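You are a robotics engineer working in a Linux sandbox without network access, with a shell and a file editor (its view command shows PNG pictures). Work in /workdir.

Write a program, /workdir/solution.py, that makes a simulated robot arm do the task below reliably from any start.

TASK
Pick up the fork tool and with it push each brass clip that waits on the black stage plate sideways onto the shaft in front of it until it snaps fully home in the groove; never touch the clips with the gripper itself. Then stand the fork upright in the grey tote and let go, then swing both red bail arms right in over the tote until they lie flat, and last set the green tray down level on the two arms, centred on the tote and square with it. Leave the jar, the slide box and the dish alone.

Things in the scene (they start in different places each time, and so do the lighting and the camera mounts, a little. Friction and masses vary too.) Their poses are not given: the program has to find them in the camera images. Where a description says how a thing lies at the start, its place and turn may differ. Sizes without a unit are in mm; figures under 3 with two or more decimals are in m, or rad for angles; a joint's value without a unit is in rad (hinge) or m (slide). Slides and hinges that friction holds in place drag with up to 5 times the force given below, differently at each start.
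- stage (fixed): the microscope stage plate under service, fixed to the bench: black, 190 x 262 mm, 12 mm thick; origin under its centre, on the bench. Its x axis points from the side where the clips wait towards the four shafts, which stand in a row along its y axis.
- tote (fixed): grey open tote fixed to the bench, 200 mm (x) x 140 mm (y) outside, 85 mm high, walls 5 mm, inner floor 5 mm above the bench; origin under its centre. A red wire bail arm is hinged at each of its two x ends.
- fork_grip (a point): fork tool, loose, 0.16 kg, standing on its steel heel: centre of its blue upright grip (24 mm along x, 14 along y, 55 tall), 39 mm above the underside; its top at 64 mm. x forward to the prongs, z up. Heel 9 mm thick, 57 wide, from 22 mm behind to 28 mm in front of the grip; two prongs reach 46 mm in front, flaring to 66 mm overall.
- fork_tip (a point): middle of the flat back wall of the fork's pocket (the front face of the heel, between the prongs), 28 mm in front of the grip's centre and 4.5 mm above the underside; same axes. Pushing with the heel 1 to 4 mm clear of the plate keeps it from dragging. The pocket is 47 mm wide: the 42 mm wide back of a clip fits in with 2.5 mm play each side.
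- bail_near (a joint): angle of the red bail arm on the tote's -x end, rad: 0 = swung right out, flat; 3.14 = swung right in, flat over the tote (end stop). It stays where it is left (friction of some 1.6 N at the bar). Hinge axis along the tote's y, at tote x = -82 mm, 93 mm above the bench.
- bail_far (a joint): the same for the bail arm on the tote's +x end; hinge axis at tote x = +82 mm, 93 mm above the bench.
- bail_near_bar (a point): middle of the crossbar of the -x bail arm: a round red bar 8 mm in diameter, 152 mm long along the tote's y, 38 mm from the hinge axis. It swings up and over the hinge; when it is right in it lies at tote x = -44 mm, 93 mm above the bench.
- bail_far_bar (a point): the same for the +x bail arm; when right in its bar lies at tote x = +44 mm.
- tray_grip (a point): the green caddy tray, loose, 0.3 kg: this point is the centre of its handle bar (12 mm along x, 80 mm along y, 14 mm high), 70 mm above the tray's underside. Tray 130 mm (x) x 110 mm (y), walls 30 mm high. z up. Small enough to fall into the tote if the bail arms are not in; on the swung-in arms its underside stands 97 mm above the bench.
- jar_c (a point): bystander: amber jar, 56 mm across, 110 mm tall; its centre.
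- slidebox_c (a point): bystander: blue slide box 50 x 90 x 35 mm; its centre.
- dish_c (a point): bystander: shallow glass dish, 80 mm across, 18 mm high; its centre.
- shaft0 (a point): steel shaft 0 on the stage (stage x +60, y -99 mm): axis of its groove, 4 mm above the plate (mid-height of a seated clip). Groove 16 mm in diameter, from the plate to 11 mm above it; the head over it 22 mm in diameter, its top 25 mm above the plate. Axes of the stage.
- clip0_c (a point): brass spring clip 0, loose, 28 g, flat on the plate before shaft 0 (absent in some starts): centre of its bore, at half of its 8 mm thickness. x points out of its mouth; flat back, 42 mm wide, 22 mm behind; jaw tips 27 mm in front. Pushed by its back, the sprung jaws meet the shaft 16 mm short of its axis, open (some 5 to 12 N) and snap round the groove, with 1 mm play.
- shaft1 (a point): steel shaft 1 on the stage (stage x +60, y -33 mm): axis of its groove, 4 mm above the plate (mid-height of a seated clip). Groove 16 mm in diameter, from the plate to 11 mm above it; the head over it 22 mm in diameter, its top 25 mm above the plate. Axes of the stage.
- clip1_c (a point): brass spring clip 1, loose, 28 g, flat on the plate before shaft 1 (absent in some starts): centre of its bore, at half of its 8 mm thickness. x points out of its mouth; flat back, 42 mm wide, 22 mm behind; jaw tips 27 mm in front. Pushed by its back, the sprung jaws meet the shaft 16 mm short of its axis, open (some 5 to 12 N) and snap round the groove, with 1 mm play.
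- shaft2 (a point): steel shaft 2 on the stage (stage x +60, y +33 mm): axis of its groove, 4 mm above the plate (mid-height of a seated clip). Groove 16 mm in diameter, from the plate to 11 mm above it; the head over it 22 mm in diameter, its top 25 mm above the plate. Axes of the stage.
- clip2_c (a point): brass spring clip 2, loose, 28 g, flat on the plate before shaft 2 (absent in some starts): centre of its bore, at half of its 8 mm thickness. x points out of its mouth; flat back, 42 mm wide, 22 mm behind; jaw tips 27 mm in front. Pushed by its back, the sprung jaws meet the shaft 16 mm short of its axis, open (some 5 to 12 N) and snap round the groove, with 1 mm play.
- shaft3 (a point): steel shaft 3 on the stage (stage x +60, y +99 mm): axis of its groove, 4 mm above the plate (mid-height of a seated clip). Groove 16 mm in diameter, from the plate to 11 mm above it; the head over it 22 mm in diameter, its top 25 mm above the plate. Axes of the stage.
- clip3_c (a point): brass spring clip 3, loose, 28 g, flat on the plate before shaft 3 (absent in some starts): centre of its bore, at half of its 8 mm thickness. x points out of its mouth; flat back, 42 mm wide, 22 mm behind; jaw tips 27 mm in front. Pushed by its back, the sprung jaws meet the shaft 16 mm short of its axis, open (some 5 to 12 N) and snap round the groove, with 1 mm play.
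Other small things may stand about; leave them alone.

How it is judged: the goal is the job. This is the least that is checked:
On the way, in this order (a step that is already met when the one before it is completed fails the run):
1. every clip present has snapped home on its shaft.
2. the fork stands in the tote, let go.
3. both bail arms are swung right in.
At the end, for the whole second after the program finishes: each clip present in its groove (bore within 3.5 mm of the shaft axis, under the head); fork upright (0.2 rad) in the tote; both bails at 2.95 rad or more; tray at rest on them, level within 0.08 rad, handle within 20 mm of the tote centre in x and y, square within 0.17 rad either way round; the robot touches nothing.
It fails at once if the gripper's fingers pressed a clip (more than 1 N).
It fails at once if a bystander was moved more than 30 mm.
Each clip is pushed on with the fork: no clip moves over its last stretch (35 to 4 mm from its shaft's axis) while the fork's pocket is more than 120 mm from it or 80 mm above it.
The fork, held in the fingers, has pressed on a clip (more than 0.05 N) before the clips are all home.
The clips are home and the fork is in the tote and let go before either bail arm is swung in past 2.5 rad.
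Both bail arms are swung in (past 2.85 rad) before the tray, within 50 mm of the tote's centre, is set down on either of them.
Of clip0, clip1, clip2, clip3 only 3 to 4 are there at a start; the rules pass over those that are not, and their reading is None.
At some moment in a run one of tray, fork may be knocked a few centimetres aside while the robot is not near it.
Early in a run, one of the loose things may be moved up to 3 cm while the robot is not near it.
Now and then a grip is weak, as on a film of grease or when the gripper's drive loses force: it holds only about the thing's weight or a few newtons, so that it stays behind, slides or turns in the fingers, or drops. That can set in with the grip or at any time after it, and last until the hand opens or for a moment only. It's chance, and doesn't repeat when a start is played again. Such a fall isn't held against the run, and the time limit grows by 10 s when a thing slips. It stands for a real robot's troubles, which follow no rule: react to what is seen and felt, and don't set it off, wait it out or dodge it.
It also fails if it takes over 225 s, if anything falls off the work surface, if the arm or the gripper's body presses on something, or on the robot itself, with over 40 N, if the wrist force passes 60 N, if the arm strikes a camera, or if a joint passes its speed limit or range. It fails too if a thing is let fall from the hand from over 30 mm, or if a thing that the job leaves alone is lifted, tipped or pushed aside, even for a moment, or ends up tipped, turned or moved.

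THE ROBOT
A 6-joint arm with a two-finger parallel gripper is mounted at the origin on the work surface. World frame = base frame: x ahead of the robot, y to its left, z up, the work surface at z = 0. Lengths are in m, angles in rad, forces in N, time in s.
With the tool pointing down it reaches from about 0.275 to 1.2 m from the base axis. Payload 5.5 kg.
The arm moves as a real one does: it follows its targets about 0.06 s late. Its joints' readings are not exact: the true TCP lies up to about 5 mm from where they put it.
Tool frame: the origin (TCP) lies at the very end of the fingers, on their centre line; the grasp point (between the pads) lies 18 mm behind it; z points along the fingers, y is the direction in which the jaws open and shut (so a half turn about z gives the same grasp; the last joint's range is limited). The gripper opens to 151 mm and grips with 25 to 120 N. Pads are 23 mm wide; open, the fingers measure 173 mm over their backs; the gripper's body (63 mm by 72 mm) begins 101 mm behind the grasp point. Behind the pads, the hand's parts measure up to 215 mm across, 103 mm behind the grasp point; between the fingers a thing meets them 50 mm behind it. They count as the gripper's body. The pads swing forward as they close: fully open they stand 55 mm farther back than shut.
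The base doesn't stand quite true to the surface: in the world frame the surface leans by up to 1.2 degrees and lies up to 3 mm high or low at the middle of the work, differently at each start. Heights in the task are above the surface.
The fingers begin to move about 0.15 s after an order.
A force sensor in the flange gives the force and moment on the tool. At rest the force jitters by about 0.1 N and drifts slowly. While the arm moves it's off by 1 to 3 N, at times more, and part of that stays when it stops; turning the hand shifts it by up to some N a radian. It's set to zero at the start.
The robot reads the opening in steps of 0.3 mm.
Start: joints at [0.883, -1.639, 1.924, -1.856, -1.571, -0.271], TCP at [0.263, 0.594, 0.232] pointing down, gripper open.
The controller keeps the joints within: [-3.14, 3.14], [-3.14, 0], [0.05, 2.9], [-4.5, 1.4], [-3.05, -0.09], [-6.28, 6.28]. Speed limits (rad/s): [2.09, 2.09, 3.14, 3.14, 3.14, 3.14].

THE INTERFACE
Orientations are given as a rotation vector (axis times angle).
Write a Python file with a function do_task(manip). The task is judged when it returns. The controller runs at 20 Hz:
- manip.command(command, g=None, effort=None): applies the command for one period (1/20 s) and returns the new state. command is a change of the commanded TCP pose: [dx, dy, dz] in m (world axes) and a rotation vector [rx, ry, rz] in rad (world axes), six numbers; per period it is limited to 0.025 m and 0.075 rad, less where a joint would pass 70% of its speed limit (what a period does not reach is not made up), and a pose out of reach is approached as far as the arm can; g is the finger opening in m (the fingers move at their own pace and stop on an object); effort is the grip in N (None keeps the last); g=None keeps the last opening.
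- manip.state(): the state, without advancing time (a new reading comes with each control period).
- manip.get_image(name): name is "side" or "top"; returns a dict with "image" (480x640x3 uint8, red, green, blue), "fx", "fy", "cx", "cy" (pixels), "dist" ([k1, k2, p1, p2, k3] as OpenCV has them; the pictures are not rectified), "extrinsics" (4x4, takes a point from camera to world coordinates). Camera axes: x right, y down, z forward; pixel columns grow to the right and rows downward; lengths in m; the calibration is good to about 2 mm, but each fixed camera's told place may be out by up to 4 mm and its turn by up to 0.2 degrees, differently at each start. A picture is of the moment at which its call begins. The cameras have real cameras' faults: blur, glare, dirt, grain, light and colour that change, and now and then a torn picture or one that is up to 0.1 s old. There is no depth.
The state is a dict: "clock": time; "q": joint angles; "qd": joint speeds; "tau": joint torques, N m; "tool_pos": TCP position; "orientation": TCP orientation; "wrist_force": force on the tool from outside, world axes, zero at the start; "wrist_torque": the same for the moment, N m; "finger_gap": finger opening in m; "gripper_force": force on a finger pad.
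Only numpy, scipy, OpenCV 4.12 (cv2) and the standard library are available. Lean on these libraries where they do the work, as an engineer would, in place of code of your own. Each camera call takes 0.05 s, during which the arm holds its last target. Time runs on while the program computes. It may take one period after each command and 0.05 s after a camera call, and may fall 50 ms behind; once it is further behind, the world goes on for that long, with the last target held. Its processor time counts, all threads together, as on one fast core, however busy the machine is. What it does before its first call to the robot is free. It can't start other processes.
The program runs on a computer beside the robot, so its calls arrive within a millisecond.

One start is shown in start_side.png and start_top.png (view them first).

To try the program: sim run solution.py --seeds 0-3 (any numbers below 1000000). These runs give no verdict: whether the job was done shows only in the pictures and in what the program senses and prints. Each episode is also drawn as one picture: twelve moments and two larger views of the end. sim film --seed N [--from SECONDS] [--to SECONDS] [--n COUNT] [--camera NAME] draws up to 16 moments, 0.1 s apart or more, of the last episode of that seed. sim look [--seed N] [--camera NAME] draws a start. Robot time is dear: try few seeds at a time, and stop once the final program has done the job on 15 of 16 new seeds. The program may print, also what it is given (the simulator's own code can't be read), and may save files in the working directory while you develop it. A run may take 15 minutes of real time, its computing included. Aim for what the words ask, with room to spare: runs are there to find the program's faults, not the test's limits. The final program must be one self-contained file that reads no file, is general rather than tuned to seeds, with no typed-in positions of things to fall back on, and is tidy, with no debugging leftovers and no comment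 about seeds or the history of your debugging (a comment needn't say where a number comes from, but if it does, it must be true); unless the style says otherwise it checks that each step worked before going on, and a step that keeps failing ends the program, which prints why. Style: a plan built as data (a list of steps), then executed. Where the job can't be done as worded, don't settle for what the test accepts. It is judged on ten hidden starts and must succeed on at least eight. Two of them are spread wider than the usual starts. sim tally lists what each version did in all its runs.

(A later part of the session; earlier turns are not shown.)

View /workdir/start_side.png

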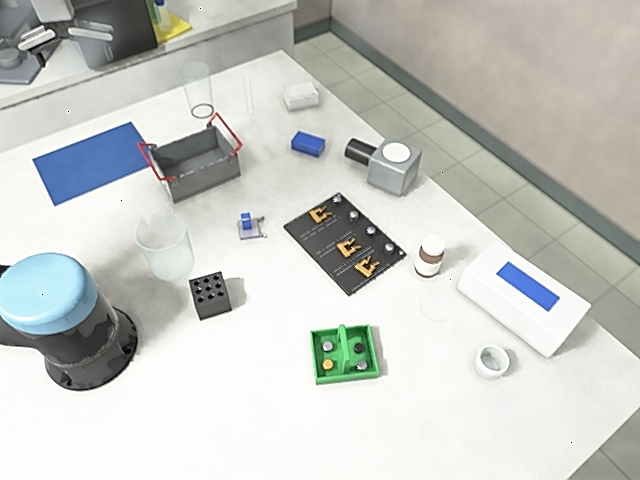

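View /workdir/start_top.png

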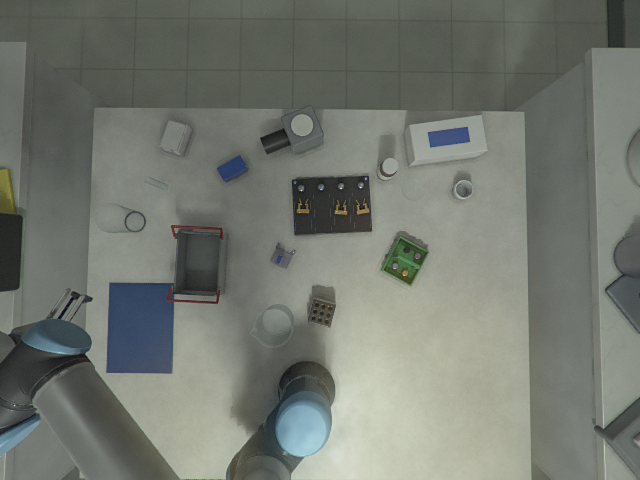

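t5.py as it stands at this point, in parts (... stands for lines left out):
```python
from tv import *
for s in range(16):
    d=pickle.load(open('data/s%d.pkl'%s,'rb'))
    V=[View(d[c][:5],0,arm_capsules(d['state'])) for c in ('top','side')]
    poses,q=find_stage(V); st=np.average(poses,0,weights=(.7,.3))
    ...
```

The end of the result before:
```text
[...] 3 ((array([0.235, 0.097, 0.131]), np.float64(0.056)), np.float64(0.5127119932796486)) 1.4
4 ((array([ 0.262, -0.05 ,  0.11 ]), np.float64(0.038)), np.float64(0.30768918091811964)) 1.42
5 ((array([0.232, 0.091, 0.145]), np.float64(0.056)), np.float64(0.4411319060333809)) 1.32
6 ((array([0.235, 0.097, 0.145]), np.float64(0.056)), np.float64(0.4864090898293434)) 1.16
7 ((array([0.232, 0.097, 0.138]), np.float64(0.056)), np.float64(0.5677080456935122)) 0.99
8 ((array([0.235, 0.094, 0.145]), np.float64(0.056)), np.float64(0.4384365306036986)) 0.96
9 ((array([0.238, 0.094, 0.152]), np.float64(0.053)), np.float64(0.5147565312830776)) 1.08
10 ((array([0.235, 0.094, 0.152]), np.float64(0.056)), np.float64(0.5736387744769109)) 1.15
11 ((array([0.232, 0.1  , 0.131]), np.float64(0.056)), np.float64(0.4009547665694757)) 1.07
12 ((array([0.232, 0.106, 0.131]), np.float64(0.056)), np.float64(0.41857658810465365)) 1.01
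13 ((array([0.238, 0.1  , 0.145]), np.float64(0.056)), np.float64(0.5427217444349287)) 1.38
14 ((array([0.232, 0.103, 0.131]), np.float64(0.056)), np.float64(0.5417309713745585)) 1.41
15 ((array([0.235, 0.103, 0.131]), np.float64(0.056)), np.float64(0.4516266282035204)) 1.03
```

```bash
cd /workdir; python3 - <<'E'
s=open('solution.py').read()
i=s.index('def find_vessel'); j=s.index('def has_stayed(')
s=s[:i]+'''def find_glass(views):
    """(centre, radius) of the rim of a tall glass that stands close before the base, or None.

    Glass shows little but its rim: a ring of faint edges at one height in both cameras.
    """
    cell, best, glass = 4 * MM, 0.0, None
    x, y = np.meshgrid(*[np.arange(-19, 20)] * 2)
    twice = 2 * np.arctan2(y, x)
    rings = {radius: np.exp(-2 * (np.hypot(x, y) - radius / cell) ** 2)
             for radius in np.arange(40, 68, 4) * MM}
    logs = [np.log(blur(view.cues["grey"], 1.0) + 0.05) for view in views]
    faint = [view.visible * (cv2.dilate(np.hypot(*np.gradient(image)), np.ones((7, 7))) < 0.09)
             for view, image in zip(views, logs)]
    for z in np.arange(0.11, 0.185, 0.007):
        plan = Plan(views, np.array([0.2, 0.1, z, 0.0]), (0.19, 0.27), cell)
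        edges = []
        for image, usable, uv in zip(logs, faint, plan.pixels):
            gy, gx = np.gradient(sample(image, uv))
            size = gx * gx + gy * gy
            scale = sample(usable, uv) / (size + 2 * np.median(size) + 1e-9)
            edges.append(((gx * gx - gy * gy) * scale, 2 * gx * gy * scale))
        for radius, ring in rings.items():
            score = np.min([cv2.filter2D(cos2, -1, ring * np.cos(twice))
                            + cv2.filter2D(sin2, -1, ring * np.sin(twice))
                            for cos2, sin2 in edges], 0) / ring.sum()
            score[np.linalg.norm(plan.points[..., :2], axis=-1) > 0.23 + 2 * radius] = 0
            index = np.unravel_index(np.argmax(score), score.shape)
            if score[index] > best:
                best, glass = score[index], (plan.points[index], radius)
    return glass, best


'''+s[j:]
open('solution.py','w').write(s)
E
sed -i 's/find_vessel/find_glass/' t5.py; cat >> t5.py <<'E'
    if r[1]>.3:
        for v in V:
            uv=v.project(rod(r[0][0]*(1,1,0),r[0][0],.068)); cv2.fillConvexPoly(v.visible,cv2.convexHull(uv.astype(np.int32)),0)
        print('     without it',find_glass(V))
E
OMP_NUM_THREADS=1 python3 t5.py | sed 's/np.float64//g'
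```

```text
0 ((array([0.258, 0.222, 0.166]), (0.056)), (0.13660038709886455)) 0.44
1 ((array([0.234, 0.098, 0.152]), (0.056)), (0.5567568433418287)) 0.53
     without it ((array([ 0.162, -0.11 ,  0.18 ]), (0.048)), (0.25403393916224815))
2 ((array([0.238, 0.102, 0.138]), (0.056)), (0.36443785798052153)) 0.41
     without it ((array([ 0.242, -0.17 ,  0.11 ]), (0.04)), (0.18137051223937317))
3 ((array([0.234, 0.098, 0.131]), (0.056)), (0.394976134636054)) 0.53
     without it ((array([ 0.23 , -0.17 ,  0.131]), (0.052000000000000005)), (0.18394350508671542))
4 ((array([0.23 , 0.098, 0.138]), (0.052000000000000005)), (0.2344587850144179)) 0.46
5 ((array([0.234, 0.098, 0.138]), (0.056)), (0.3818375994523466)) 0.44
     without it ((array([0.186, 0.198, 0.117]), (0.04)), (0.17213847874788296))
6 ((array([0.234, 0.09 , 0.152]), (0.056)), (0.4066338025456617)) 0.44
     without it ((array([ 0.154, -0.05 ,  0.11 ]), (0.044)), (0.1549153902319561))
7 ((array([0.23 , 0.09 , 0.145]), (0.056)), (0.5034806433843025)) 0.45
     without it ((array([ 0.238, -0.17 ,  0.159]), (0.056)), (0.1782497101061743))
8 ((array([0.242, 0.094, 0.145]), (0.052000000000000005)), (0.3165492994777019)) 0.44
     without it ((array([0.11 , 0.122, 0.11 ]), (0.04)), (0.18289331677997642))
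9 ((array([0.238, 0.106, 0.138]), (0.056)), (0.42803360566852383)) 0.43
     without it ((array([ 0.254, -0.162,  0.159]), (0.048)), (0.1508978579811737))
10 ((array([0.238, 0.102, 0.145]), (0.056)), (0.5561571881124949)) 0.44
     without it ((array([ 0.158, -0.106,  0.18 ]), (0.048)), (0.2583099352451855))
11 ((array([0.23 , 0.09 , 0.145]), (0.056)), (0.3629490468806674)) 0.39
     without it ((array([0.118, 0.122, 0.131]), (0.048)), (0.1959440144795264))
12 ((array([0.234, 0.098, 0.138]), (0.052000000000000005)), (0.33621306758112507)) 0.44
     without it ((array([0.142, 0.274, 0.11 ]), (0.04)), (0.193425165080098))
13 ((array([0.238, 0.098, 0.145]), (0.056)), (0.373709304248645)) 0.43
     without it ((array([ 0.242, -0.17 ,  0.11 ]), (0.044)), (0.17307307034634062))
14 ((array([0.23 , 0.098, 0.138]), (0.056)), (0.49216725397521327)) 0.44
     without it ((array([0.138, 0.274, 0.117]), (0.04)), (0.1859855804268675))
15 ((array([0.234, 0.098, 0.138]), (0.056)), (0.4110525038139523)) 0.43
     without it ((array([0.178, 0.27 , 0.18 ]), (0.048)), (0.16827763050352343))
```

```bash
cd /workdir; python3 - <<'E'
s=open('solution.py').read()
i=s.index('def find_glass'); j=s.index('def has_stayed(')
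s=s[:i]+'''def find_glass(views):
    """(centre, radius) of the rim of a tall glass that stands close before the base, or None.

    Glass shows only as rings of faint edges: its foot, and its rim at one height in both cameras.
    """
    cell, radii = 4 * MM, np.arange(40, 68, 4) * MM
    x, y = np.meshgrid(*[np.arange(-19, 20)] * 2)
    rings = [np.exp(-2 * (np.hypot(x, y) - radius / cell) ** 2) for radius in radii]
    twice = 2 * np.arctan2(y, x)
    logs = [np.log(blur(view.cues["grey"], 1.0) + 0.05) for view in views]
    faint = [view.visible * (cv2.dilate(np.hypot(*np.gradient(image)), np.ones((7, 7))) < 0.09)
             for view, image in zip(views, logs)]

    def ring_scores(z):
        """The plan at height z and its scores, by camera, radius, row and column."""
        plan, scores = Plan(views, np.array([0.2, 0.1, z, 0.0]), (0.17, 0.2), cell), []
        for image, usable, uv in zip(logs, faint, plan.pixels):
            gy, gx = np.gradient(sample(image, uv))
            size = gx * gx + gy * gy
            scale = sample(usable, uv) / (size + 2 * np.median(size) + 1e-9)
            scores.append([(cv2.filter2D((gx * gx - gy * gy) * scale, -1, ring * np.cos(twice))
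                            + cv2.filter2D(2 * gx * gy * scale, -1, ring * np.sin(twice))) / ring.sum()
                           for ring in rings])
        return plan, np.maximum(scores, 0)

    feet = maximum_filter(ring_scores(0.0)[1], (1, 3, 3, 3)).mean(0)
    best, glass = 0.0, None
    for z in np.arange(0.11, 0.185, 0.007):
        plan, rims = ring_scores(z)
        score = np.cbrt(rims.prod(0) * feet)
        size, *index = np.unravel_index(np.argmax(score), score.shape)
        if score.max() > best:
            best, glass = score.max(), (plan.points[tuple(index)], radii[size])
    return glass, best


'''+s[j:]
s=s.replace("from scipy.optimize","from scipy.ndimage import maximum_filter\nfrom scipy.optimize")
open('solution.py','w').write(s)
E
sed -i 's/r\[1\]>.3/r[1]>.25/' t5.py
OMP_NUM_THREADS=1 python3 t5.py | sed 's/np.float64//g'
```

```text
0 ((array([ 0.274, -0.044,  0.11 ]), (0.056)), (0.16453366178803353)) 0.37
1 ((array([0.234, 0.104, 0.145]), (0.056)), (0.6167575127617532)) 0.36
     without it ((array([0.226, 0.284, 0.11 ]), (0.048)), (0.1477351552395022))
2 ((array([0.238, 0.1  , 0.138]), (0.056)), (0.45809204400721)) 0.43
     without it ((array([0.362, 0.296, 0.18 ]), (0.04)), (0.16926209552720398))
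3 ((array([0.234, 0.096, 0.131]), (0.056)), (0.5407191084405275)) 0.45
     without it ((array([0.338, 0.22 , 0.11 ]), (0.056)), (0.14415574573347884))
4 ((array([0.23 , 0.1  , 0.131]), (0.052000000000000005)), (0.35809249782778546)) 0.31
     without it ((array([0.162, 0.024, 0.18 ]), (0.056)), (0.17013249184899507))
5 ((array([0.234, 0.1  , 0.138]), (0.056)), (0.5104103895691564)) 0.41
     without it ((array([ 0.274, -0.04 ,  0.152]), (0.064)), (0.14107645820434087))
6 ((array([0.234, 0.096, 0.145]), (0.056)), (0.46200711407694484)) 0.4
     without it ((array([ 0.318, -0.048,  0.131]), (0.048)), (0.18955269276636208))
7 ((array([0.23 , 0.096, 0.138]), (0.056)), (0.5501566096156596)) 0.4
     without it ((array([0.358, 0.1  , 0.11 ]), (0.04)), (0.2250057426002093))
8 ((array([0.238, 0.092, 0.152]), (0.052000000000000005)), (0.3860104791223507)) 0.49
     without it ((array([0.074, 0.136, 0.117]), (0.04)), (0.14591322830015716))
9 ((array([0.238, 0.1  , 0.145]), (0.056)), (0.5262112406971077)) 0.38
     without it ((array([ 0.274, -0.068,  0.11 ]), (0.06)), (0.1761877832141026))
10 ((array([0.238, 0.1  , 0.145]), (0.056)), (0.5625261660772806)) 0.47
     without it ((array([ 0.366, -0.08 ,  0.11 ]), (0.044)), (0.13095514954045268))
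11 ((array([0.234, 0.096, 0.145]), (0.052000000000000005)), (0.48301288861171116)) 0.35
     without it ((array([0.122, 0.232, 0.11 ]), (0.044)), (0.21277458342386377))
12 ((array([0.234, 0.1  , 0.138]), (0.052000000000000005)), (0.4898625379798854)) 0.35
     without it ((array([0.142, 0.268, 0.124]), (0.044)), (0.1408595890151058))
13 ((array([0.238, 0.1  , 0.145]), (0.056)), (0.44859615521218776)) 0.34
     without it ((array([0.226, 0.288, 0.11 ]), (0.044)), (0.13571884242525567))
14 ((array([0.23 , 0.1  , 0.138]), (0.056)), (0.6336822975614513)) 0.3
     without it ((array([0.358, 0.284, 0.11 ]), (0.04)), (0.12626696942466806))
15 ((array([0.234, 0.1  , 0.138]), (0.056)), (0.5914334797811628)) 0.31
     without it ((array([0.23 , 0.28 , 0.117]), (0.056)), (0.15158160774905344))
```

```bash
cd /workdir; python3 - <<'E'
s=open('solution.py').read()
s=s.replace("    best, glass = 0.0, None\n","    best, glass = 0.26, None\n").replace("    return glass, best\n","    return glass\n")
head=s[:s.index('# ---------------------------------------------------------------- the arm')]
plan=s[s.index('# ---------------------------------------------------------------- the plan'):]
head=head.replace('''are found by touch. PLAN, at the end, lists the steps and where to resume when one fails.
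''','''are found by touch. If a tall glass stands where the arm's shoulder would sweep, the base's turn
is limited and the hand leans to reach what lies beyond. PLAN, at the end, lists the steps and
where to resume when one fails.
''')
body='''# ---------------------------------------------------------------- the arm

UP = np.array([0.0, 0.0, 1.0])
DOWN = -UP
PERIOD = 0.05
LIGHT_GRIP = 25.0
TIP = 18 * MM                  # from the grasp point to the fingertips
WRIST = 0.381                  # from the grasp point back to the wrist's centre
WRIST_ASIDE = 0.17415          # of the wrist's centre from the plane of the arm
SHOULDER_OUT, SHOULDER_RADIUS = 0.206, 0.072  # the shoulder's housing, as a capsule from the base's axis
BASE_BERTH = 0.37              # long moves take the wrist round the base at this radius


class Fault(Exception):
    """A step did not have the effect it should have had."""


class Slip(Fault):
    """The thing in the fingers has moved in them or is gone."""


def beyond(value, band):
    """The part of value that lies outside +-band."""
    return value - np.clip(value, -band, band)


def attitude(yaw, lean):
    """Turn of a hand whose body leans towards the azimuth yaw; the jaws open level, across it."""
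    return Rotation.from_euler("ZY", np.stack(np.broadcast_arrays(yaw, lean), -1))


def hand_axis(yaw, lean):
    """Unit vector from the fingers to the wrist."""
    return np.stack(np.broadcast_arrays(
        np.sin(lean) * np.cos(yaw), np.sin(lean) * np.sin(yaw), np.cos(lean)), -1)


def base_angle(wrist):
    radius = np.maximum(np.hypot(wrist[..., 0], wrist[..., 1]), WRIST_ASIDE)
    return np.arctan2(wrist[..., 1], wrist[..., 0]) - np.arcsin(WRIST_ASIDE / radius)


def base_limit(glass, start_angle):
    """How far the base may turn to the right before the shoulder comes near the glass."""
    if glass is not None:
        (x, y, _), radius = glass
        for angle in np.arange(start_angle, -np.pi, -0.005):
            out = np.array([-np.sin(angle), np.cos(angle)])
            nearest = out * np.clip(out @ (x, y), 0, SHOULDER_OUT)
            if np.linalg.norm(nearest - (x, y)) < SHOULDER_RADIUS + radius + 13 * MM:
                return angle
    return -np.pi


class Arm:
    """Moves the hand; pos (the grasp point), yaw and lean are its commanded pose."""

    def __init__(self, manip):
        self.manip = manip
        self.state = manip.state()
        self.forces = deque([self.state["wrist_force"]], maxlen=3)
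        self.zero = self.forces[-1]  # the force read when the hand was last free
        x_axis = Rotation.from_rotvec(self.state["orientation"]).as_matrix()[:, 0]
        self.pos, self.yaw, self.lean = self.actual, np.arctan2(x_axis[1], x_axis[0]), 0.0
        self.base_limit = -np.pi
        self.holding = None  # name of the thing in the fingers
        self.effort = LIGHT_GRIP

    @property
    def actual(self):
        """The grasp point as the joints report it."""
        return self.state["tool_pos"] - Rotation.from_rotvec(self.state["orientation"]).apply(TIP * UP)

    @property
    def load(self):
        return self.forces[-1] - self.zero

    @property
    def gap(self):
        return self.state["finger_gap"]

    def lean_to_reach(self, points, yaw):
        """The least lean towards yaw that reaches all points within the base's limit, or inf."""
        leans = np.radians(np.arange(0, 73))
        wrists = np.reshape(points, (-1, 1, 3)) + WRIST * hand_axis(yaw, leans)
        allowed = np.all(base_angle(wrists) > self.base_limit + 0.01, 0)
        allowed[1:] &= np.all(np.linalg.norm(wrists[:, 1:, :2], axis=-1) > 0.33, 0)
        return leans[np.argmax(allowed)] if allowed.any() else np.inf

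    def tick(self, shift=(0.0, 0.0, 0.0), spin=0.0, tilt=0.0, gap=None, effort=None):
        old, new = (self.yaw, self.lean), (self.yaw + spin, self.lean + tilt)
        command = np.r_[shift - TIP * (hand_axis(*new) - hand_axis(*old)),
                        (attitude(*new) * attitude(*old).inv()).as_rotvec()]
        self.state = self.manip.command(command, gap, effort)
        self.pos, (self.yaw, self.lean) = self.pos + shift, new
        self.forces.append(self.state["wrist_force"])
        if self.holding and self.gap < 2 * MM:
            lost, self.holding = self.holding, None
            raise Slip(f"the {lost} has left the fingers")

    def wait(self, periods):
        for _ in range(periods):
            self.tick()

    def tare(self):
        self.wait(3)
        self.zero = np.mean(self.forces, 0)

    def settle(self):
        """Come to rest, and make up any part of the commands that the controller left out."""
        self.wait(4)
        wanted = attitude(self.yaw, self.lean) * Rotation.from_rotvec([np.pi, 0, 0])
        error = np.r_[self.pos + wanted.apply(TIP * UP) - self.state["tool_pos"],
                      (wanted * Rotation.from_rotvec(self.state["orientation"]).inv()).as_rotvec()]
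        if np.linalg.norm(error[:3]) > 3 * MM or np.linalg.norm(error[3:]) > 0.02:
            for _ in range(15):
                self.manip.command(error / 15)
            self.wait(4)

    def stop(self, back=(0.0, 0.0, 0.0)):
        """Drop the part of the command that the arm has not yet followed, and back off."""
        self.tick(np.clip(self.actual + back - self.pos, -0.014, 0.014))

    def route(self, target, yaw, lean, shares):
        """Points, yaws, leans and wrist centres along a move.

        The wrist goes straight, so a move keeps the base's limit if both its ends do.
        """
        yaws, leans = self.yaw + shares * (yaw - self.yaw), self.lean + shares * (lean - self.lean)
        hands = WRIST * hand_axis(yaws, leans)
        first, last = self.pos + hands[0], target + hands[-1]
        wrists = first + shares[:, None] * (last - first)
        radius = np.linalg.norm(wrists[:, :2], axis=1)
        wanted = np.minimum(radius[0] + shares * (radius[-1] - radius[0]), BASE_BERTH)
        wrists[:, :2] *= np.maximum(wanted / radius, 1.0)[:, None]
        points = wrists - hands
        points[:, 2] = self.pos[2] + shares * (target[2] - self.pos[2])
        return points, yaws, leans, wrists

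    def move(self, target, yaw=None, lean=None, speed=0.38, limit=20.0):
        """Move with smooth ends; stops if the hand meets more than limit."""
        yaw = self.yaw if yaw is None else self.yaw + wrap(yaw - self.yaw)
        lean = self.lean if lean is None else lean
        points, yaws, leans, wrists = self.route(target, yaw, lean, np.linspace(0, 1, 21))
        base = base_angle(wrists)
        if base[-1] < min(self.base_limit, base[0]) - 0.01:
            raise Fault("the shoulder would sweep the glass")
        joints = np.unwrap(attitude(yaws - base, leans).as_euler("YXZ"), axis=0)

        def extent(values):
            return 20 * np.linalg.norm(np.diff(values, axis=0).reshape(20, -1), axis=1).max()

        length, rotation = extent(points), extent(np.c_[yaws, leans])
        seconds = max(np.sqrt(5 * length), np.sqrt(0.8 * rotation), np.pi / 2 * max(
            length / speed, extent(wrists) / 0.42, extent(base) / 1.3, extent(joints) / 1.7, rotation / 1.4))
        shares = (1 - np.cos(np.linspace(0, np.pi, 3 + int(seconds / PERIOD)))) / 2
        heading = (target - self.pos) / max(np.linalg.norm(target - self.pos), 1e-9)
        for step in zip(*(np.diff(v, axis=0) for v in self.route(target, yaw, lean, shares)[:3])):
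            self.tick(*step)
            if -self.load @ heading > limit + 8.0 * rotation:  # turning shifts the reading
                self.stop(-2 * MM * heading)
                raise Fault("the hand met something on its way")
        if length > 0.02 or rotation > 0.1:
            self.zero = np.mean(self.forces, 0)

    def rise(self, z, speed=0.3):
        if z > self.pos[2]:
            self.move(np.r_[self.pos[:2], z], speed=speed)

    def touch(self, direction, distance, speed):
        """Creep until something is felt; the grasp point there, or None."""
        self.tare()
        for _ in range(int(np.ceil(distance / (speed * PERIOD)))):
            self.tick(direction * speed * PERIOD)
            if -self.load @ direction > 4.0:
                spot = self.actual
                self.stop(-0.4 * MM * direction)
                return spot
        return None

    def set_down(self, lowest):
        """Lower the held thing until two touches agree that it stands; the height there, or None."""
        while self.touch(DOWN, self.pos[2] - lowest, 14 * MM) is not None:
            self.tick(0.6 * MM * UP)
            spot = self.touch(DOWN, 3 * MM, 6 * MM)
            if spot is not None:
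                return spot[2]
        return None

    def fingers(self, gap, effort=None):
        """Order an opening and wait until the fingers stand still."""
        gaps = []
        while len(gaps) < 6 or (np.ptp(gaps[-3:]) > 0.4 * MM and len(gaps) < 40):
            self.tick(gap=gap, effort=effort)
            gaps.append(self.gap)

    def release(self, gap):
        self.holding = None
        self.fingers(gap)

    def confirm_grip(self, name, width):
        """Check the opening of lightly closed fingers, whose pads give by a millimetre or two."""
        if not -4 * MM < self.gap - width < 2.5 * MM:
            raise Slip(f"the fingers closed to {self.gap / MM:.1f} mm on the {name}")
        self.holding = name

    def expect_firm_grip(self):
        if self.state["gripper_force"] < 0.7 * self.effort:
            raise Slip(f"the grip is down to {self.state['gripper_force']:.0f} N")

    def grasp(self, name, width, effort):
        """Close gently, so that the thing can slide and turn into line, and then squeeze."""
        self.effort = effort
        for gap in np.arange(self.gap - 4 * MM, width - 4 * MM, -2.5 * MM):
            self.tick(gap=gap, effort=LIGHT_GRIP)
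        self.fingers(0.0)
        self.confirm_grip(name, width)
        self.fingers(0.0, effort)
        self.expect_firm_grip()


# ---------------------------------------------------------------- the job

TRAVEL_Z = 0.21                            # of the grasp point, clear of all the hand passes over
GRIP_LENGTH, GRIP_WIDTH, BAR_WIDTH, HANDLE_WIDTH = np.array([24, 14, 8, 12]) * MM
FORK_HOLD, TRAY_HOLD = 38 * MM, 68 * MM    # the grasp point above the underside of what is held
WALL_AHEAD, PRONGS_AHEAD = 28 * MM, 46 * MM
CLIP_BACK, HEAD_RADIUS = 22 * MM, 11 * MM
TOTE_FLOOR, TRAY_SEAT = 5 * MM, 97 * MM
HEEL_CLEARANCE = 2.3 * MM
PROBED_SHAFT = SHAFTS[2]                   # an inner one, away from things beside the stage
QUARTER = np.pi / 2


def in_mm(vector):
    return "(" + ", ".join(f"{v / MM:.1f}" for v in vector) + ") mm"


class Sighting(NamedTuple):
    pose: np.ndarray
    views: list


class Job:
    """What is known of the scene, and the steps; each returns a line on how it went.

    The fork is worked with the jaws along its x axis and the hand leaning, if at all, to its left.
    """

    def __init__(self, manip):
        self.manip, self.arm = manip, Arm(manip)
        self.start = self.arm.pos.copy()
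        self.shifts = {"top": np.zeros(3), "side": np.zeros(3)}  # corrections of the cameras' places
        self.stage = self.tote = None             # as seen
        self.felt_stage = self.felt_tote = None   # as the hand meets them
        self.fork = self.tray = None              # sightings; None when they are out of date
        self.doubted = np.full(2, np.inf)         # where a thing last seemed to have moved from
        self.clips, self.bails = {}, {}
        self.bails_in = set()
        self.last_touch = None                    # the fork's last touch of the plate
        self.fork_stowed = False

    # ---- looking

    def look(self):
        """The views from the top and from the side."""
        self.arm.settle()
        shots = [[self.manip.get_image(name) for name in self.shifts] for _ in range(5)]
        capsules = arm_capsules(self.arm.state)
        return [View(series, shift, capsules) for series, shift in zip(zip(*shots), self.shifts.values())]

    def stand_back(self, share):
        """Withdraw to some share of the way from the tote to the start, and look."""
        above_tote = np.r_[self.tote[:2], TRAVEL_Z]
        self.arm.rise(TRAVEL_Z)
        self.arm.move(above_tote + share * (self.start - above_tote), lean=0.0)
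        return self.look()

    def confirm_place(self, name, sighting, cue, shape):
        """A last look from close by, in case the thing was knocked while the hand was away."""
        seen_twice = np.linalg.norm(sighting.pose[:2] - self.doubted) < 3 * MM
        views = self.look()
        if not (seen_twice or has_stayed(sighting.views, views, cue, shape, sighting.pose)):
            self.doubted = sighting.pose[:2]
            raise Fault(f"the {name} is no longer where it was seen")

    def survey(self):
        self.shifts = {name: np.zeros(3) for name in self.shifts}
        views = self.look()
        poses, quality = find_stage(views)
        if quality < 0.15 or np.linalg.norm(poses[0, :2] - poses[1, :2]) > 0.03:
            raise Fault("the cameras do not agree on the stage")
        # Each camera is moved so that both see the stage in the same place.
        self.stage = np.average(poses, 0, weights=(0.7, 0.3))
        for name, view, pose in zip(self.shifts, views, poses):
            self.shifts[name] += (self.stage - pose)[:3]
            view.eye = view.eye + (self.stage - pose)[:3]
        self.clips = find_clips(views, self.stage)
        if len(self.clips) < 3:
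            raise Fault(f"only {len(self.clips)} clips are seen")
        self.tote, self.bails, quality = find_tote(views)
        if quality < 0.45:
            raise Fault("the tote is not seen")
        self.felt_stage, self.felt_tote = self.stage + (0, 0, FORK_HOLD, 0), self.tote.copy()
        self.fork = Sighting(find_fork(views), views)
        self.arm.base_limit = base_limit(find_glass(views), self.arm.state["q"][0])
        return (f"clips {sorted(self.clips)}, bails at {self.bails[-1]:.2f} and {self.bails[1]:.2f} rad, "
                f"the base may turn to {self.arm.base_limit:.2f} rad")

    def update_clips(self, views):
        seen = find_clips(views, self.stage, self.clips)
        self.clips.update(seen)
        return seen

    def waiting_clips(self):
        return [lane for lane, clip in self.clips.items()
                if np.linalg.norm(clip[:2] - SHAFTS[lane, :2]) > 7 * MM]

    def fork_seen_in_tote(self, views):
        """Only the top camera sees the tote's floor."""
        fork = find_fork(views[:1], near=self.tote + (0, 0, TOTE_FLOOR, 0))
        return fork is not None and np.all(np.abs(local(self.tote, fork[:3])[:2]) < (85 * MM, 55 * MM))

    # ---- taking the fork

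    def locate_fork(self):
        if self.fork is None:
            self.let_go_of_fork()
            views = self.stand_back(0.7)
            self.update_clips(views)
            if not self.waiting_clips() and self.fork_seen_in_tote(views):
                self.fork_stowed = True
                return "it already stands in the tote"
            self.fork = Sighting(find_fork(views), views)
        if self.fork.pose is None:
            self.fork = None
            raise Fault("the fork is not seen standing anywhere")
        return f"at {in_mm(self.fork.pose[:2])}, turned {self.fork.pose[3]:.2f} rad"

    def fork_grip(self):
        """Where the sighted fork is to be held."""
        x, y, _, _ = self.fork.pose
        on_plate = np.all(np.abs(local(self.stage, (x, y, 0))[:2]) < STAGE[0].max(0)[:2])
        return np.array([x, y, FORK_HOLD + PLATE_TOP * on_plate])

    def working_lean(self):
        """The lean for the waiting clips, or None if the fork cannot be taken so where it stands."""
        rear = [place(self.stage, (self.behind_clips() - 15 * MM, self.clips[lane][1] - 15 * MM, 0))
                for lane in self.waiting_clips()]
        for_clips = self.arm.lean_to_reach(rear + [self.stage[:3]], self.stage[3] + QUARTER)
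        if for_clips > 0.8:
            raise Fault("the clips are out of reach unless the shoulder sweeps the glass")
        grip, yaw = self.fork_grip(), self.fork.pose[3] + QUARTER
        lean = max(for_clips, self.arm.lean_to_reach(grip, yaw))
        if lean > max(for_clips, 0.25) or base_angle(grip + WRIST * hand_axis(yaw, lean)) < self.arm.base_limit:
            return None
        knuckles = grip + hand_axis(yaw, lean) * 0.08
        beside_tote = np.all(np.abs(local(self.tote, knuckles)[:2]) < (0.19, 0.15))
        return None if beside_tote and lean > 0.05 else lean

    def take_fork(self, quarters, lean):
        """Grasp the sighted fork across its width (quarters even) or length, and lift it."""
        arm, grip, sighting = self.arm, self.fork_grip(), self.fork
        self.fork = None
        width = (GRIP_WIDTH, GRIP_LENGTH)[quarters % 2]
        arm.tick(gap=width + 25 * MM)
        arm.move(np.r_[grip[:2], TRAVEL_Z], sighting.pose[3] + quarters * QUARTER, lean)
        arm.move(grip + 0.12 * UP)
        self.confirm_place("fork", sighting, "blue", GRIP)
        arm.move(grip + 60 * MM * UP)
        arm.move(grip, speed=0.08, limit=10.0)
        self.felt_stage = self.stage + (0, 0, FORK_HOLD, 0)
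        arm.grasp("fork", width, 120)
        arm.rise(arm.pos[2] + 52 * MM, speed=0.12)
        arm.wait(3)
        arm.expect_firm_grip()

    def fetch_fork(self):
        """Stand the fork behind the stage if it cannot be taken for work where it is."""
        if self.fork_stowed or self.working_lean() is not None:
            return None
        arm = self.arm
        lean, quarters = min((arm.lean_to_reach(self.fork_grip(), self.fork.pose[3] + k * QUARTER), k)
                             for k in (0, 1, 2, 3))
        yaw = self.stage[3] + quarters % 2 * QUARTER
        spots = [place(self.stage, (-0.153, y, FORK_HOLD)) for y in np.arange(-0.03, 0.13, 0.01)]
        spot = next((spot for spot in spots if arm.lean_to_reach(spot, yaw) <= lean), None)
        if lean > 1.05 or spot is None:
            raise Fault("the fork is out of reach unless the shoulder sweeps the glass")
        self.take_fork(quarters, lean)
        arm.move(np.r_[spot[:2], arm.pos[2]], yaw, speed=0.2)
        arm.set_down(spot[2] - 9 * MM)
        return f"moved to {in_mm(spot[:2])}, leaning {lean:.2f} rad"

    def pick_fork(self):
        if self.fork_stowed:
            return None
        lean = self.working_lean()
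        if lean is None:
            raise Fault("the fork cannot be taken where it stands")
        self.take_fork(1, lean)
        return f"held, leaning {lean:.2f} rad"

    def let_go_of_fork(self):
        """If the fingers still have the fork, stand it down, well onto the plate if it is there."""
        arm = self.arm
        if arm.holding:
            arm.holding = None
            x, y, z = local(self.felt_stage, arm.pos)
            on_plate = x > -0.125 and abs(y) < 0.12
            if on_plate:
                arm.move(place(self.felt_stage, (np.clip(x, -78 * MM, -50 * MM), y, z)), speed=0.05)
            arm.set_down(FORK_HOLD + PLATE_TOP * on_plate - 6 * MM)
        arm.release(GRIP_LENGTH + 22 * MM)

    # ---- the clips

    def fork_to(self, x=None, y=None, z=None, **options):
        """Move the fork's grip in the stage's frame; z is the height of its underside."""
        here = local(self.felt_stage, self.arm.pos)
        target = [old if new is None else new for old, new in zip(here, (x, y, z))]
        self.arm.move(place(self.felt_stage, target), self.stage[3] + QUARTER, **options)

    def fork_touch(self, direction, distance, speed, what):
        self.arm.expect_firm_grip()
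        spot = self.arm.touch(turn(self.stage[3]) @ direction, distance, speed)
        if spot is None:
            raise Slip(f"the fork did not feel {what}")
        return local(self.felt_stage, spot)

    def touch_plate(self):
        """Feel the plate under the fork and hover just clear of it."""
        here = local(self.felt_stage, self.arm.pos)
        if self.last_touch is None:
            expected, tolerance, speed = PLATE_TOP, 9 * MM, 13 * MM
        else:
            expected, speed = self.last_touch[2], 7 * MM
            tolerance = 2 * MM + 0.025 * np.linalg.norm(here[:2] - self.last_touch[:2])
        self.last_touch = self.fork_touch(DOWN, here[2] - expected + tolerance, speed, "the plate")
        if self.last_touch[2] > expected + tolerance:
            raise Slip("the fork met the plate too soon")
        self.hover(HEEL_CLEARANCE)

    def hover(self, clearance):
        self.fork_to(z=self.last_touch[2] + clearance, speed=0.03, limit=10.0)

    def behind_clips(self):
        """Stage x of the fork's grip at which the prongs pass behind every waiting clip."""
        backs = [place(self.clips[lane], CLIP[0])[:, 0].min() for lane in self.waiting_clips()]
        return min(backs + [-15 * MM]) - PRONGS_AHEAD - 6 * MM

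    def feel_stage(self):
        """Find the plate's height and then, with the pocket around a shaft's head, its place."""
        if not self.waiting_clips():
            return None
        shaft, self.last_touch = PROBED_SHAFT, None
        self.arm.rise(self.felt_stage[2] + PLATE_TOP + 36 * MM, speed=0.1)
        self.fork_to(self.behind_clips() - 6 * MM, shaft[1], speed=0.25)
        self.update_clips(self.look())
        self.fork_to(self.behind_clips() - 6 * MM, z=PLATE_TOP + 40 * MM, speed=0.15)
        self.touch_plate()

        self.hover(14.5 * MM)  # over the clips, level with the heads
        against_head = shaft[0] - HEAD_RADIUS - WALL_AHEAD
        self.fork_to(against_head - 12 * MM, speed=0.12, limit=10.0)
        x = self.fork_touch((1, 0, 0), 25 * MM, 10 * MM, "the shaft")[0]
        self.fork_to(x - 1.5 * MM)
        left = self.fork_touch((0, 1, 0), 28 * MM, 12 * MM, "the shaft with its right prong")[1]
        self.fork_to(y=left - 21 * MM, speed=0.08)
        right = self.fork_touch((0, -1, 0), 13 * MM, 12 * MM, "the shaft with its left prong")[1]
        error = np.array([x - against_head, (left + right) / 2 - shaft[1], 0.0])
        self.felt_stage[:3] += turn(self.stage[3]) @ error
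        self.fork_to(y=shaft[1], speed=0.1)
        self.fork_to(self.behind_clips(), speed=0.2)
        error[2] = self.last_touch[2] - PLATE_TOP
        return f"felt {in_mm(error)} from where it was seen"

'''
old=s[s.index('    def seat_clip(self'):s.index('# ---------------------------------------------------------------- the plan')]
def rep(a,b,n=1):
    global old
    assert old.count(a)==n,(old.count(a),a)
    old=old.replace(a,b)
def between(a,b,new):
    global old
    i=old.index(a); j=old.index(b,i); old=old[:i]+new+old[j:]
rep('arm.state["tool_pos"]','arm.actual')
between('    def carry_fork_to_tote','        seen = self.update','''    def carry_fork_to_tote(self):
        """With the fork over the tote both cameras see the whole stage."""
        if self.fork_stowed:
            return None
        arm = self.arm
        aside = -20 * MM * np.tan(arm.lean)  # leaves a leaning hand more room at the rim
        arm.rise(0.19, speed=0.2)
        arm.move(np.r_[place(self.tote, (0, aside, 0))[:2], 0.19], self.tote[3] + QUARTER, speed=0.3)
''')
rep("standing = place(self.tote, (0, 0, TOTE_FLOOR + FORK_TIP_Z))","standing = np.r_[arm.pos[:2], self.tote[2] + TOTE_FLOOR + FORK_HOLD]")
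rep("arm.release(GRIP_WIDTH + 20 * MM)\n        arm.rise(0.11, speed=0.15)","arm.release(GRIP_LENGTH + 20 * MM)\n        arm.rise(0.13, speed=0.15)")
rep("arm.rise(0.16)","arm.rise(0.18)",2)
rep("arm.move(np.r_[bar[:2], 0.16], self.tote[3] + np.pi / 2)","arm.move(np.r_[bar[:2], 0.18], self.tote[3] + QUARTER)")
rep("arm.move(bar + 12 * MM * UP, speed=0.15, limit=10.0)","arm.move(bar + (TIP + 12 * MM) * UP, speed=0.15, limit=10.0)")
rep('''        more. Over the top the fingers only cage the bar, and the hand sinks back.
''','''        more. Over the top the fingers only cage the bar, and the hand takes it at a depth that
        keeps the fingertips off the fork at the end.
''')
rep("        rolled = peak = 0.0\n","        peak = 0.0\n")
rep('''            lifting, caged, sinking = angle < 1.35, 1.2 < angle < 1.8, 1.45 < angle < 1.9
            lift = BAR_RADIUS * step * lifting - min(rolled, 0.5 * MM) * sinking
''','''            lifting, caged, free = angle < 1.35, 1.2 < angle < 1.8, 1.45 < angle < 1.9
            depth = self.tote[2] + bar_centre(end, angle)[2] - (arm.pos[2] - TIP)
            lift = BAR_RADIUS * step * lifting + np.clip(depth - 11 * MM, -0.5 * MM, 0.5 * MM) * free
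''')
rep("angle, rolled = angle + step, rolled + lift","angle += step")
rep("arm.set_down(TRAY_TIP_Z - 10 * MM)","arm.set_down(TRAY_HOLD - 10 * MM)")
between("        handle = tilted(","    def set_tray_down",'''        handle = tilted(sighting.pose, TRAY_HOLD * UP)
        yaw, lean, twist = self.tray_grasp(handle, sighting.pose[3])
        beside = handle + (0, 0.02, 0.085)  # the side camera sees the tray past the fingers
        arm.tick(gap=HANDLE_WIDTH + 32 * MM + 75 * MM * abs(np.sin(twist)))
        arm.rise(beside[2])
        arm.move(np.r_[beside[:2], arm.pos[2]], yaw, lean)
        arm.move(beside)
        self.confirm_place("tray", sighting, "green", TRAY)
        arm.move(handle + 55 * MM * UP)
        arm.move(handle, speed=0.08, limit=10.0)
        arm.grasp("tray", HANDLE_WIDTH, 60)
        arm.rise(self.tote[2] + TRAY_SEAT + TRAY_HOLD + 50 * MM, speed=0.18)
        arm.expect_firm_grip()
        return f"taken at {in_mm(sighting.pose[:3])}, leaning {lean:.2f} rad, twisted {twist:.2f} rad"

    def tray_grasp(self, handle, tray_yaw):
        """The hand's yaw and lean, and the twist by which the closing jaws will turn the tray.

        The hand leans along the handle; a twist points the lean more to where it is needed.
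        """
        square = QUARTER + wrap(tray_yaw, np.pi)
        options = [(square + half + twist, self.arm.lean_to_reach(handle, square + half + twist), twist)
                   for half in (0, -np.pi) for twist in np.radians(np.arange(-45, 46, 3))]
        best = min(options, key=lambda option: option[1] ** 2 + (1.6 * option[2]) ** 2)
        if np.isinf(best[1]):
            raise Fault("the tray is out of reach unless the shoulder sweeps the glass")
        return best

''')
rep("TRAY_SEAT + TRAY_TIP_Z))","TRAY_SEAT + TRAY_HOLD))")
rep('''        yaw = arm.yaw + wrap(self.tote[3] + np.pi / 2 - arm.yaw, np.pi)
        arm.move(np.r_[seated[:2], arm.pos[2]], yaw, speed=0.3)
''','''        arm.move(np.r_[seated[:2], arm.pos[2]], self.tote[3] + QUARTER, speed=0.3)
''')
rep("arm.rise(seated[2] + 60 * MM, speed=0.12)","arm.rise(seated[2] + 65 * MM, speed=0.12)")
rep("self.stand_back(), [self.tote[2]","self.stand_back(1.0), [self.tote[2]")
i=plan.index('PICK_FORK, FEEL_STAGE ='); j=plan.index('    Step(NEAR_BAIL')
plan=plan[:i]+'''FIND_FORK, FEEL_STAGE = "find the fork", "feel the stage"
NEAR_BAIL, PICK_TRAY = "swing the near bail in", "pick up the tray"
PLAN = [
    Step("survey the bench", Job.survey),
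    Step(FIND_FORK, Job.locate_fork),
    Step("bring the fork within reach", Job.fetch_fork, after_fault=FIND_FORK),
    Step("check the fork's place", Job.locate_fork, after_fault=FIND_FORK),
    Step("pick up the fork", Job.pick_fork, after_fault=FIND_FORK),
    Step(FEEL_STAGE, Job.feel_stage, after_fault=FIND_FORK),
    *[Step(f"seat clip {lane}", Job.seat_clip, (lane,), FEEL_STAGE, FIND_FORK) for lane in (3, 2, 1, 0)],
    Step("check the clips", Job.carry_fork_to_tote, (), FEEL_STAGE, FIND_FORK),
    Step("stand the fork in the tote", Job.stand_fork, after_fault=FIND_FORK),
'''+plan[j:]
body=body.replace('''    def locate_fork(self):
        if self.fork is None:
''','''    def locate_fork(self):
        if self.fork_stowed:
            return None
        if self.fork is None:
''')
open('solution.py','w').write(head+body+old+plan)
E
cat > fake.py <<'E'
# kinematic dry run of the reach logic on the stored start pictures (no simulator time)
from tv import *
import solution as S
class M:
    def __init__(s,d): s.d=d; s.st=dict(d['state']); s.i=0; s.q1=[]; s.mx=0
    def state(s): return s.st
    def command(s,c,g=None,effort=None):
        c=np.array(c); assert np.linalg.norm(c[:3])<=.025 and np.linalg.norm(c[3:])<=.075,c
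        R=Rotation.from_rotvec(c[3:])*Rotation.from_rotvec(s.st['orientation'])
        s.st=dict(s.st,tool_pos=s.st['tool_pos']+c[:3],orientation=R.as_rotvec(),clock=s.st['clock']+.05)
        s.q1.append(base_angle(s.st['tool_pos']-R.apply([0,0,.399]))); return s.st
    def get_image(s,n): s.i+=1; return s.d[n][(s.i//2)%6]
for k in range(16):
    d=pickle.load(open('data/s%d.pkl'%k,'rb')); m=M(d); j=Job(m); j.survey(); a=j.arm
    wl=j.working_lean(); g=j.fork_grip()
    f=min((a.lean_to_reach(g,j.fork.pose[3]+q*QUARTER),q) for q in range(4))
    t=find_tray(j.fork.views,[0]); h=tilted(t,TRAY_HOLD*UP); y,l,tw=j.tray_grasp(h,t[3])
    a.move(np.r_[h[:2],.21],y,l); t1=m.st['clock']; a.move(np.r_[j.tote[:2],.21],j.tote[3]+QUARTER,speed=.3)
    print(k,'limit %.3f'%a.base_limit,'work',wl and round(wl,2),'fetch %.2f %d'%f,'tray',t[[0,1,3]],'lean %.0f twist %.0f'%(np.degrees(l),np.degrees(tw)),'minq1 %.3f'%min(m.q1),'%.1f %.1f'%(t1,m.st['clock']-t1),np.abs(a.actual-a.pos).max()<1e-4)
print(base_angle(d['state']['tool_pos']+[0,0,.399]),d['state']['q'][0])
E
OMP_NUM_THREADS=1 python3 fake.py
```

```text
0 limit -3.142 work 0.0 fetch 0.00 0 tray [ 0.404 -0.4   -0.384] lean 0 twist 0 minq1 -1.092 4.7 3.2 True
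1 limit -0.572 work None fetch 0.00 0 tray [ 0.518 -0.391  0.495] lean 52 twist -21 minq1 -0.557 4.6 3.4 True
2 limit -0.602 work 0.31 fetch 0.00 0 tray [ 0.503 -0.417 -0.35 ] lean 40 twist -3 minq1 -0.590 4.6 4.2 True
3 limit -0.592 work 0.0 fetch 0.00 0 tray [ 0.512 -0.253 -0.047] lean 19 twist 0 minq1 -0.577 4.0 3.1 True
4 limit -0.587 work None fetch 0.26 1 tray [ 0.505 -0.428  0.411] lean 57 twist -21 minq1 -0.571 4.7 4.4 True
5 limit -0.582 work 0.14 fetch 0.00 0 tray [ 0.434 -0.38  -0.04 ] lean 47 twist -9 minq1 -0.570 4.4 4.0 True
6 limit -0.592 work 0.0 fetch 0.00 0 tray [ 0.394 -0.319  0.229] lean 46 twist -12 minq1 -0.577 4.1 3.5 True
7 limit -0.577 work None fetch 0.54 1 tray [ 0.402 -0.408 -0.439] lean 53 twist -3 minq1 -0.566 4.7 3.3 True
8 limit -0.637 work None fetch 0.26 1 tray [ 0.467 -0.353 -0.346] lean 31 twist 0 minq1 -0.623 4.3 3.6 True
9 limit -0.602 work 0.0 fetch 0.00 0 tray [ 0.483 -0.255 -0.199] lean 19 twist -3 minq1 -0.591 3.9 3.2 True
10 limit -0.602 work 0.03 fetch 0.00 0 tray [ 0.494 -0.263 -0.205] lean 19 twist -3 minq1 -0.592 3.9 2.9 True
11 limit -0.612 work 0.14 fetch 0.00 0 tray [ 0.507 -0.381 -0.631] lean 32 twist 0 minq1 -0.601 4.6 3.5 True
12 limit -0.602 work 0.21 fetch 0.00 0 tray [ 0.513 -0.404 -0.063] lean 39 twist -9 minq1 -0.592 4.5 3.6 True
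13 limit -0.602 work 0.0 fetch 0.00 0 tray [ 0.543 -0.269 -0.351] lean 15 twist 0 minq1 -0.590 4.0 2.8 True
14 limit -0.567 work 0.1 fetch 0.09 1 tray [ 0.501 -0.283  0.413] lean 35 twist -9 minq1 -0.557 4.1 3.0 True
15 limit -0.582 work 0.12 fetch 0.00 0 tray [ 0.451 -0.32  -0.283] lean 33 twist 0 minq1 -0.571 4.1 3.2 True
0.8827558486273259 0.8829987998708406
```

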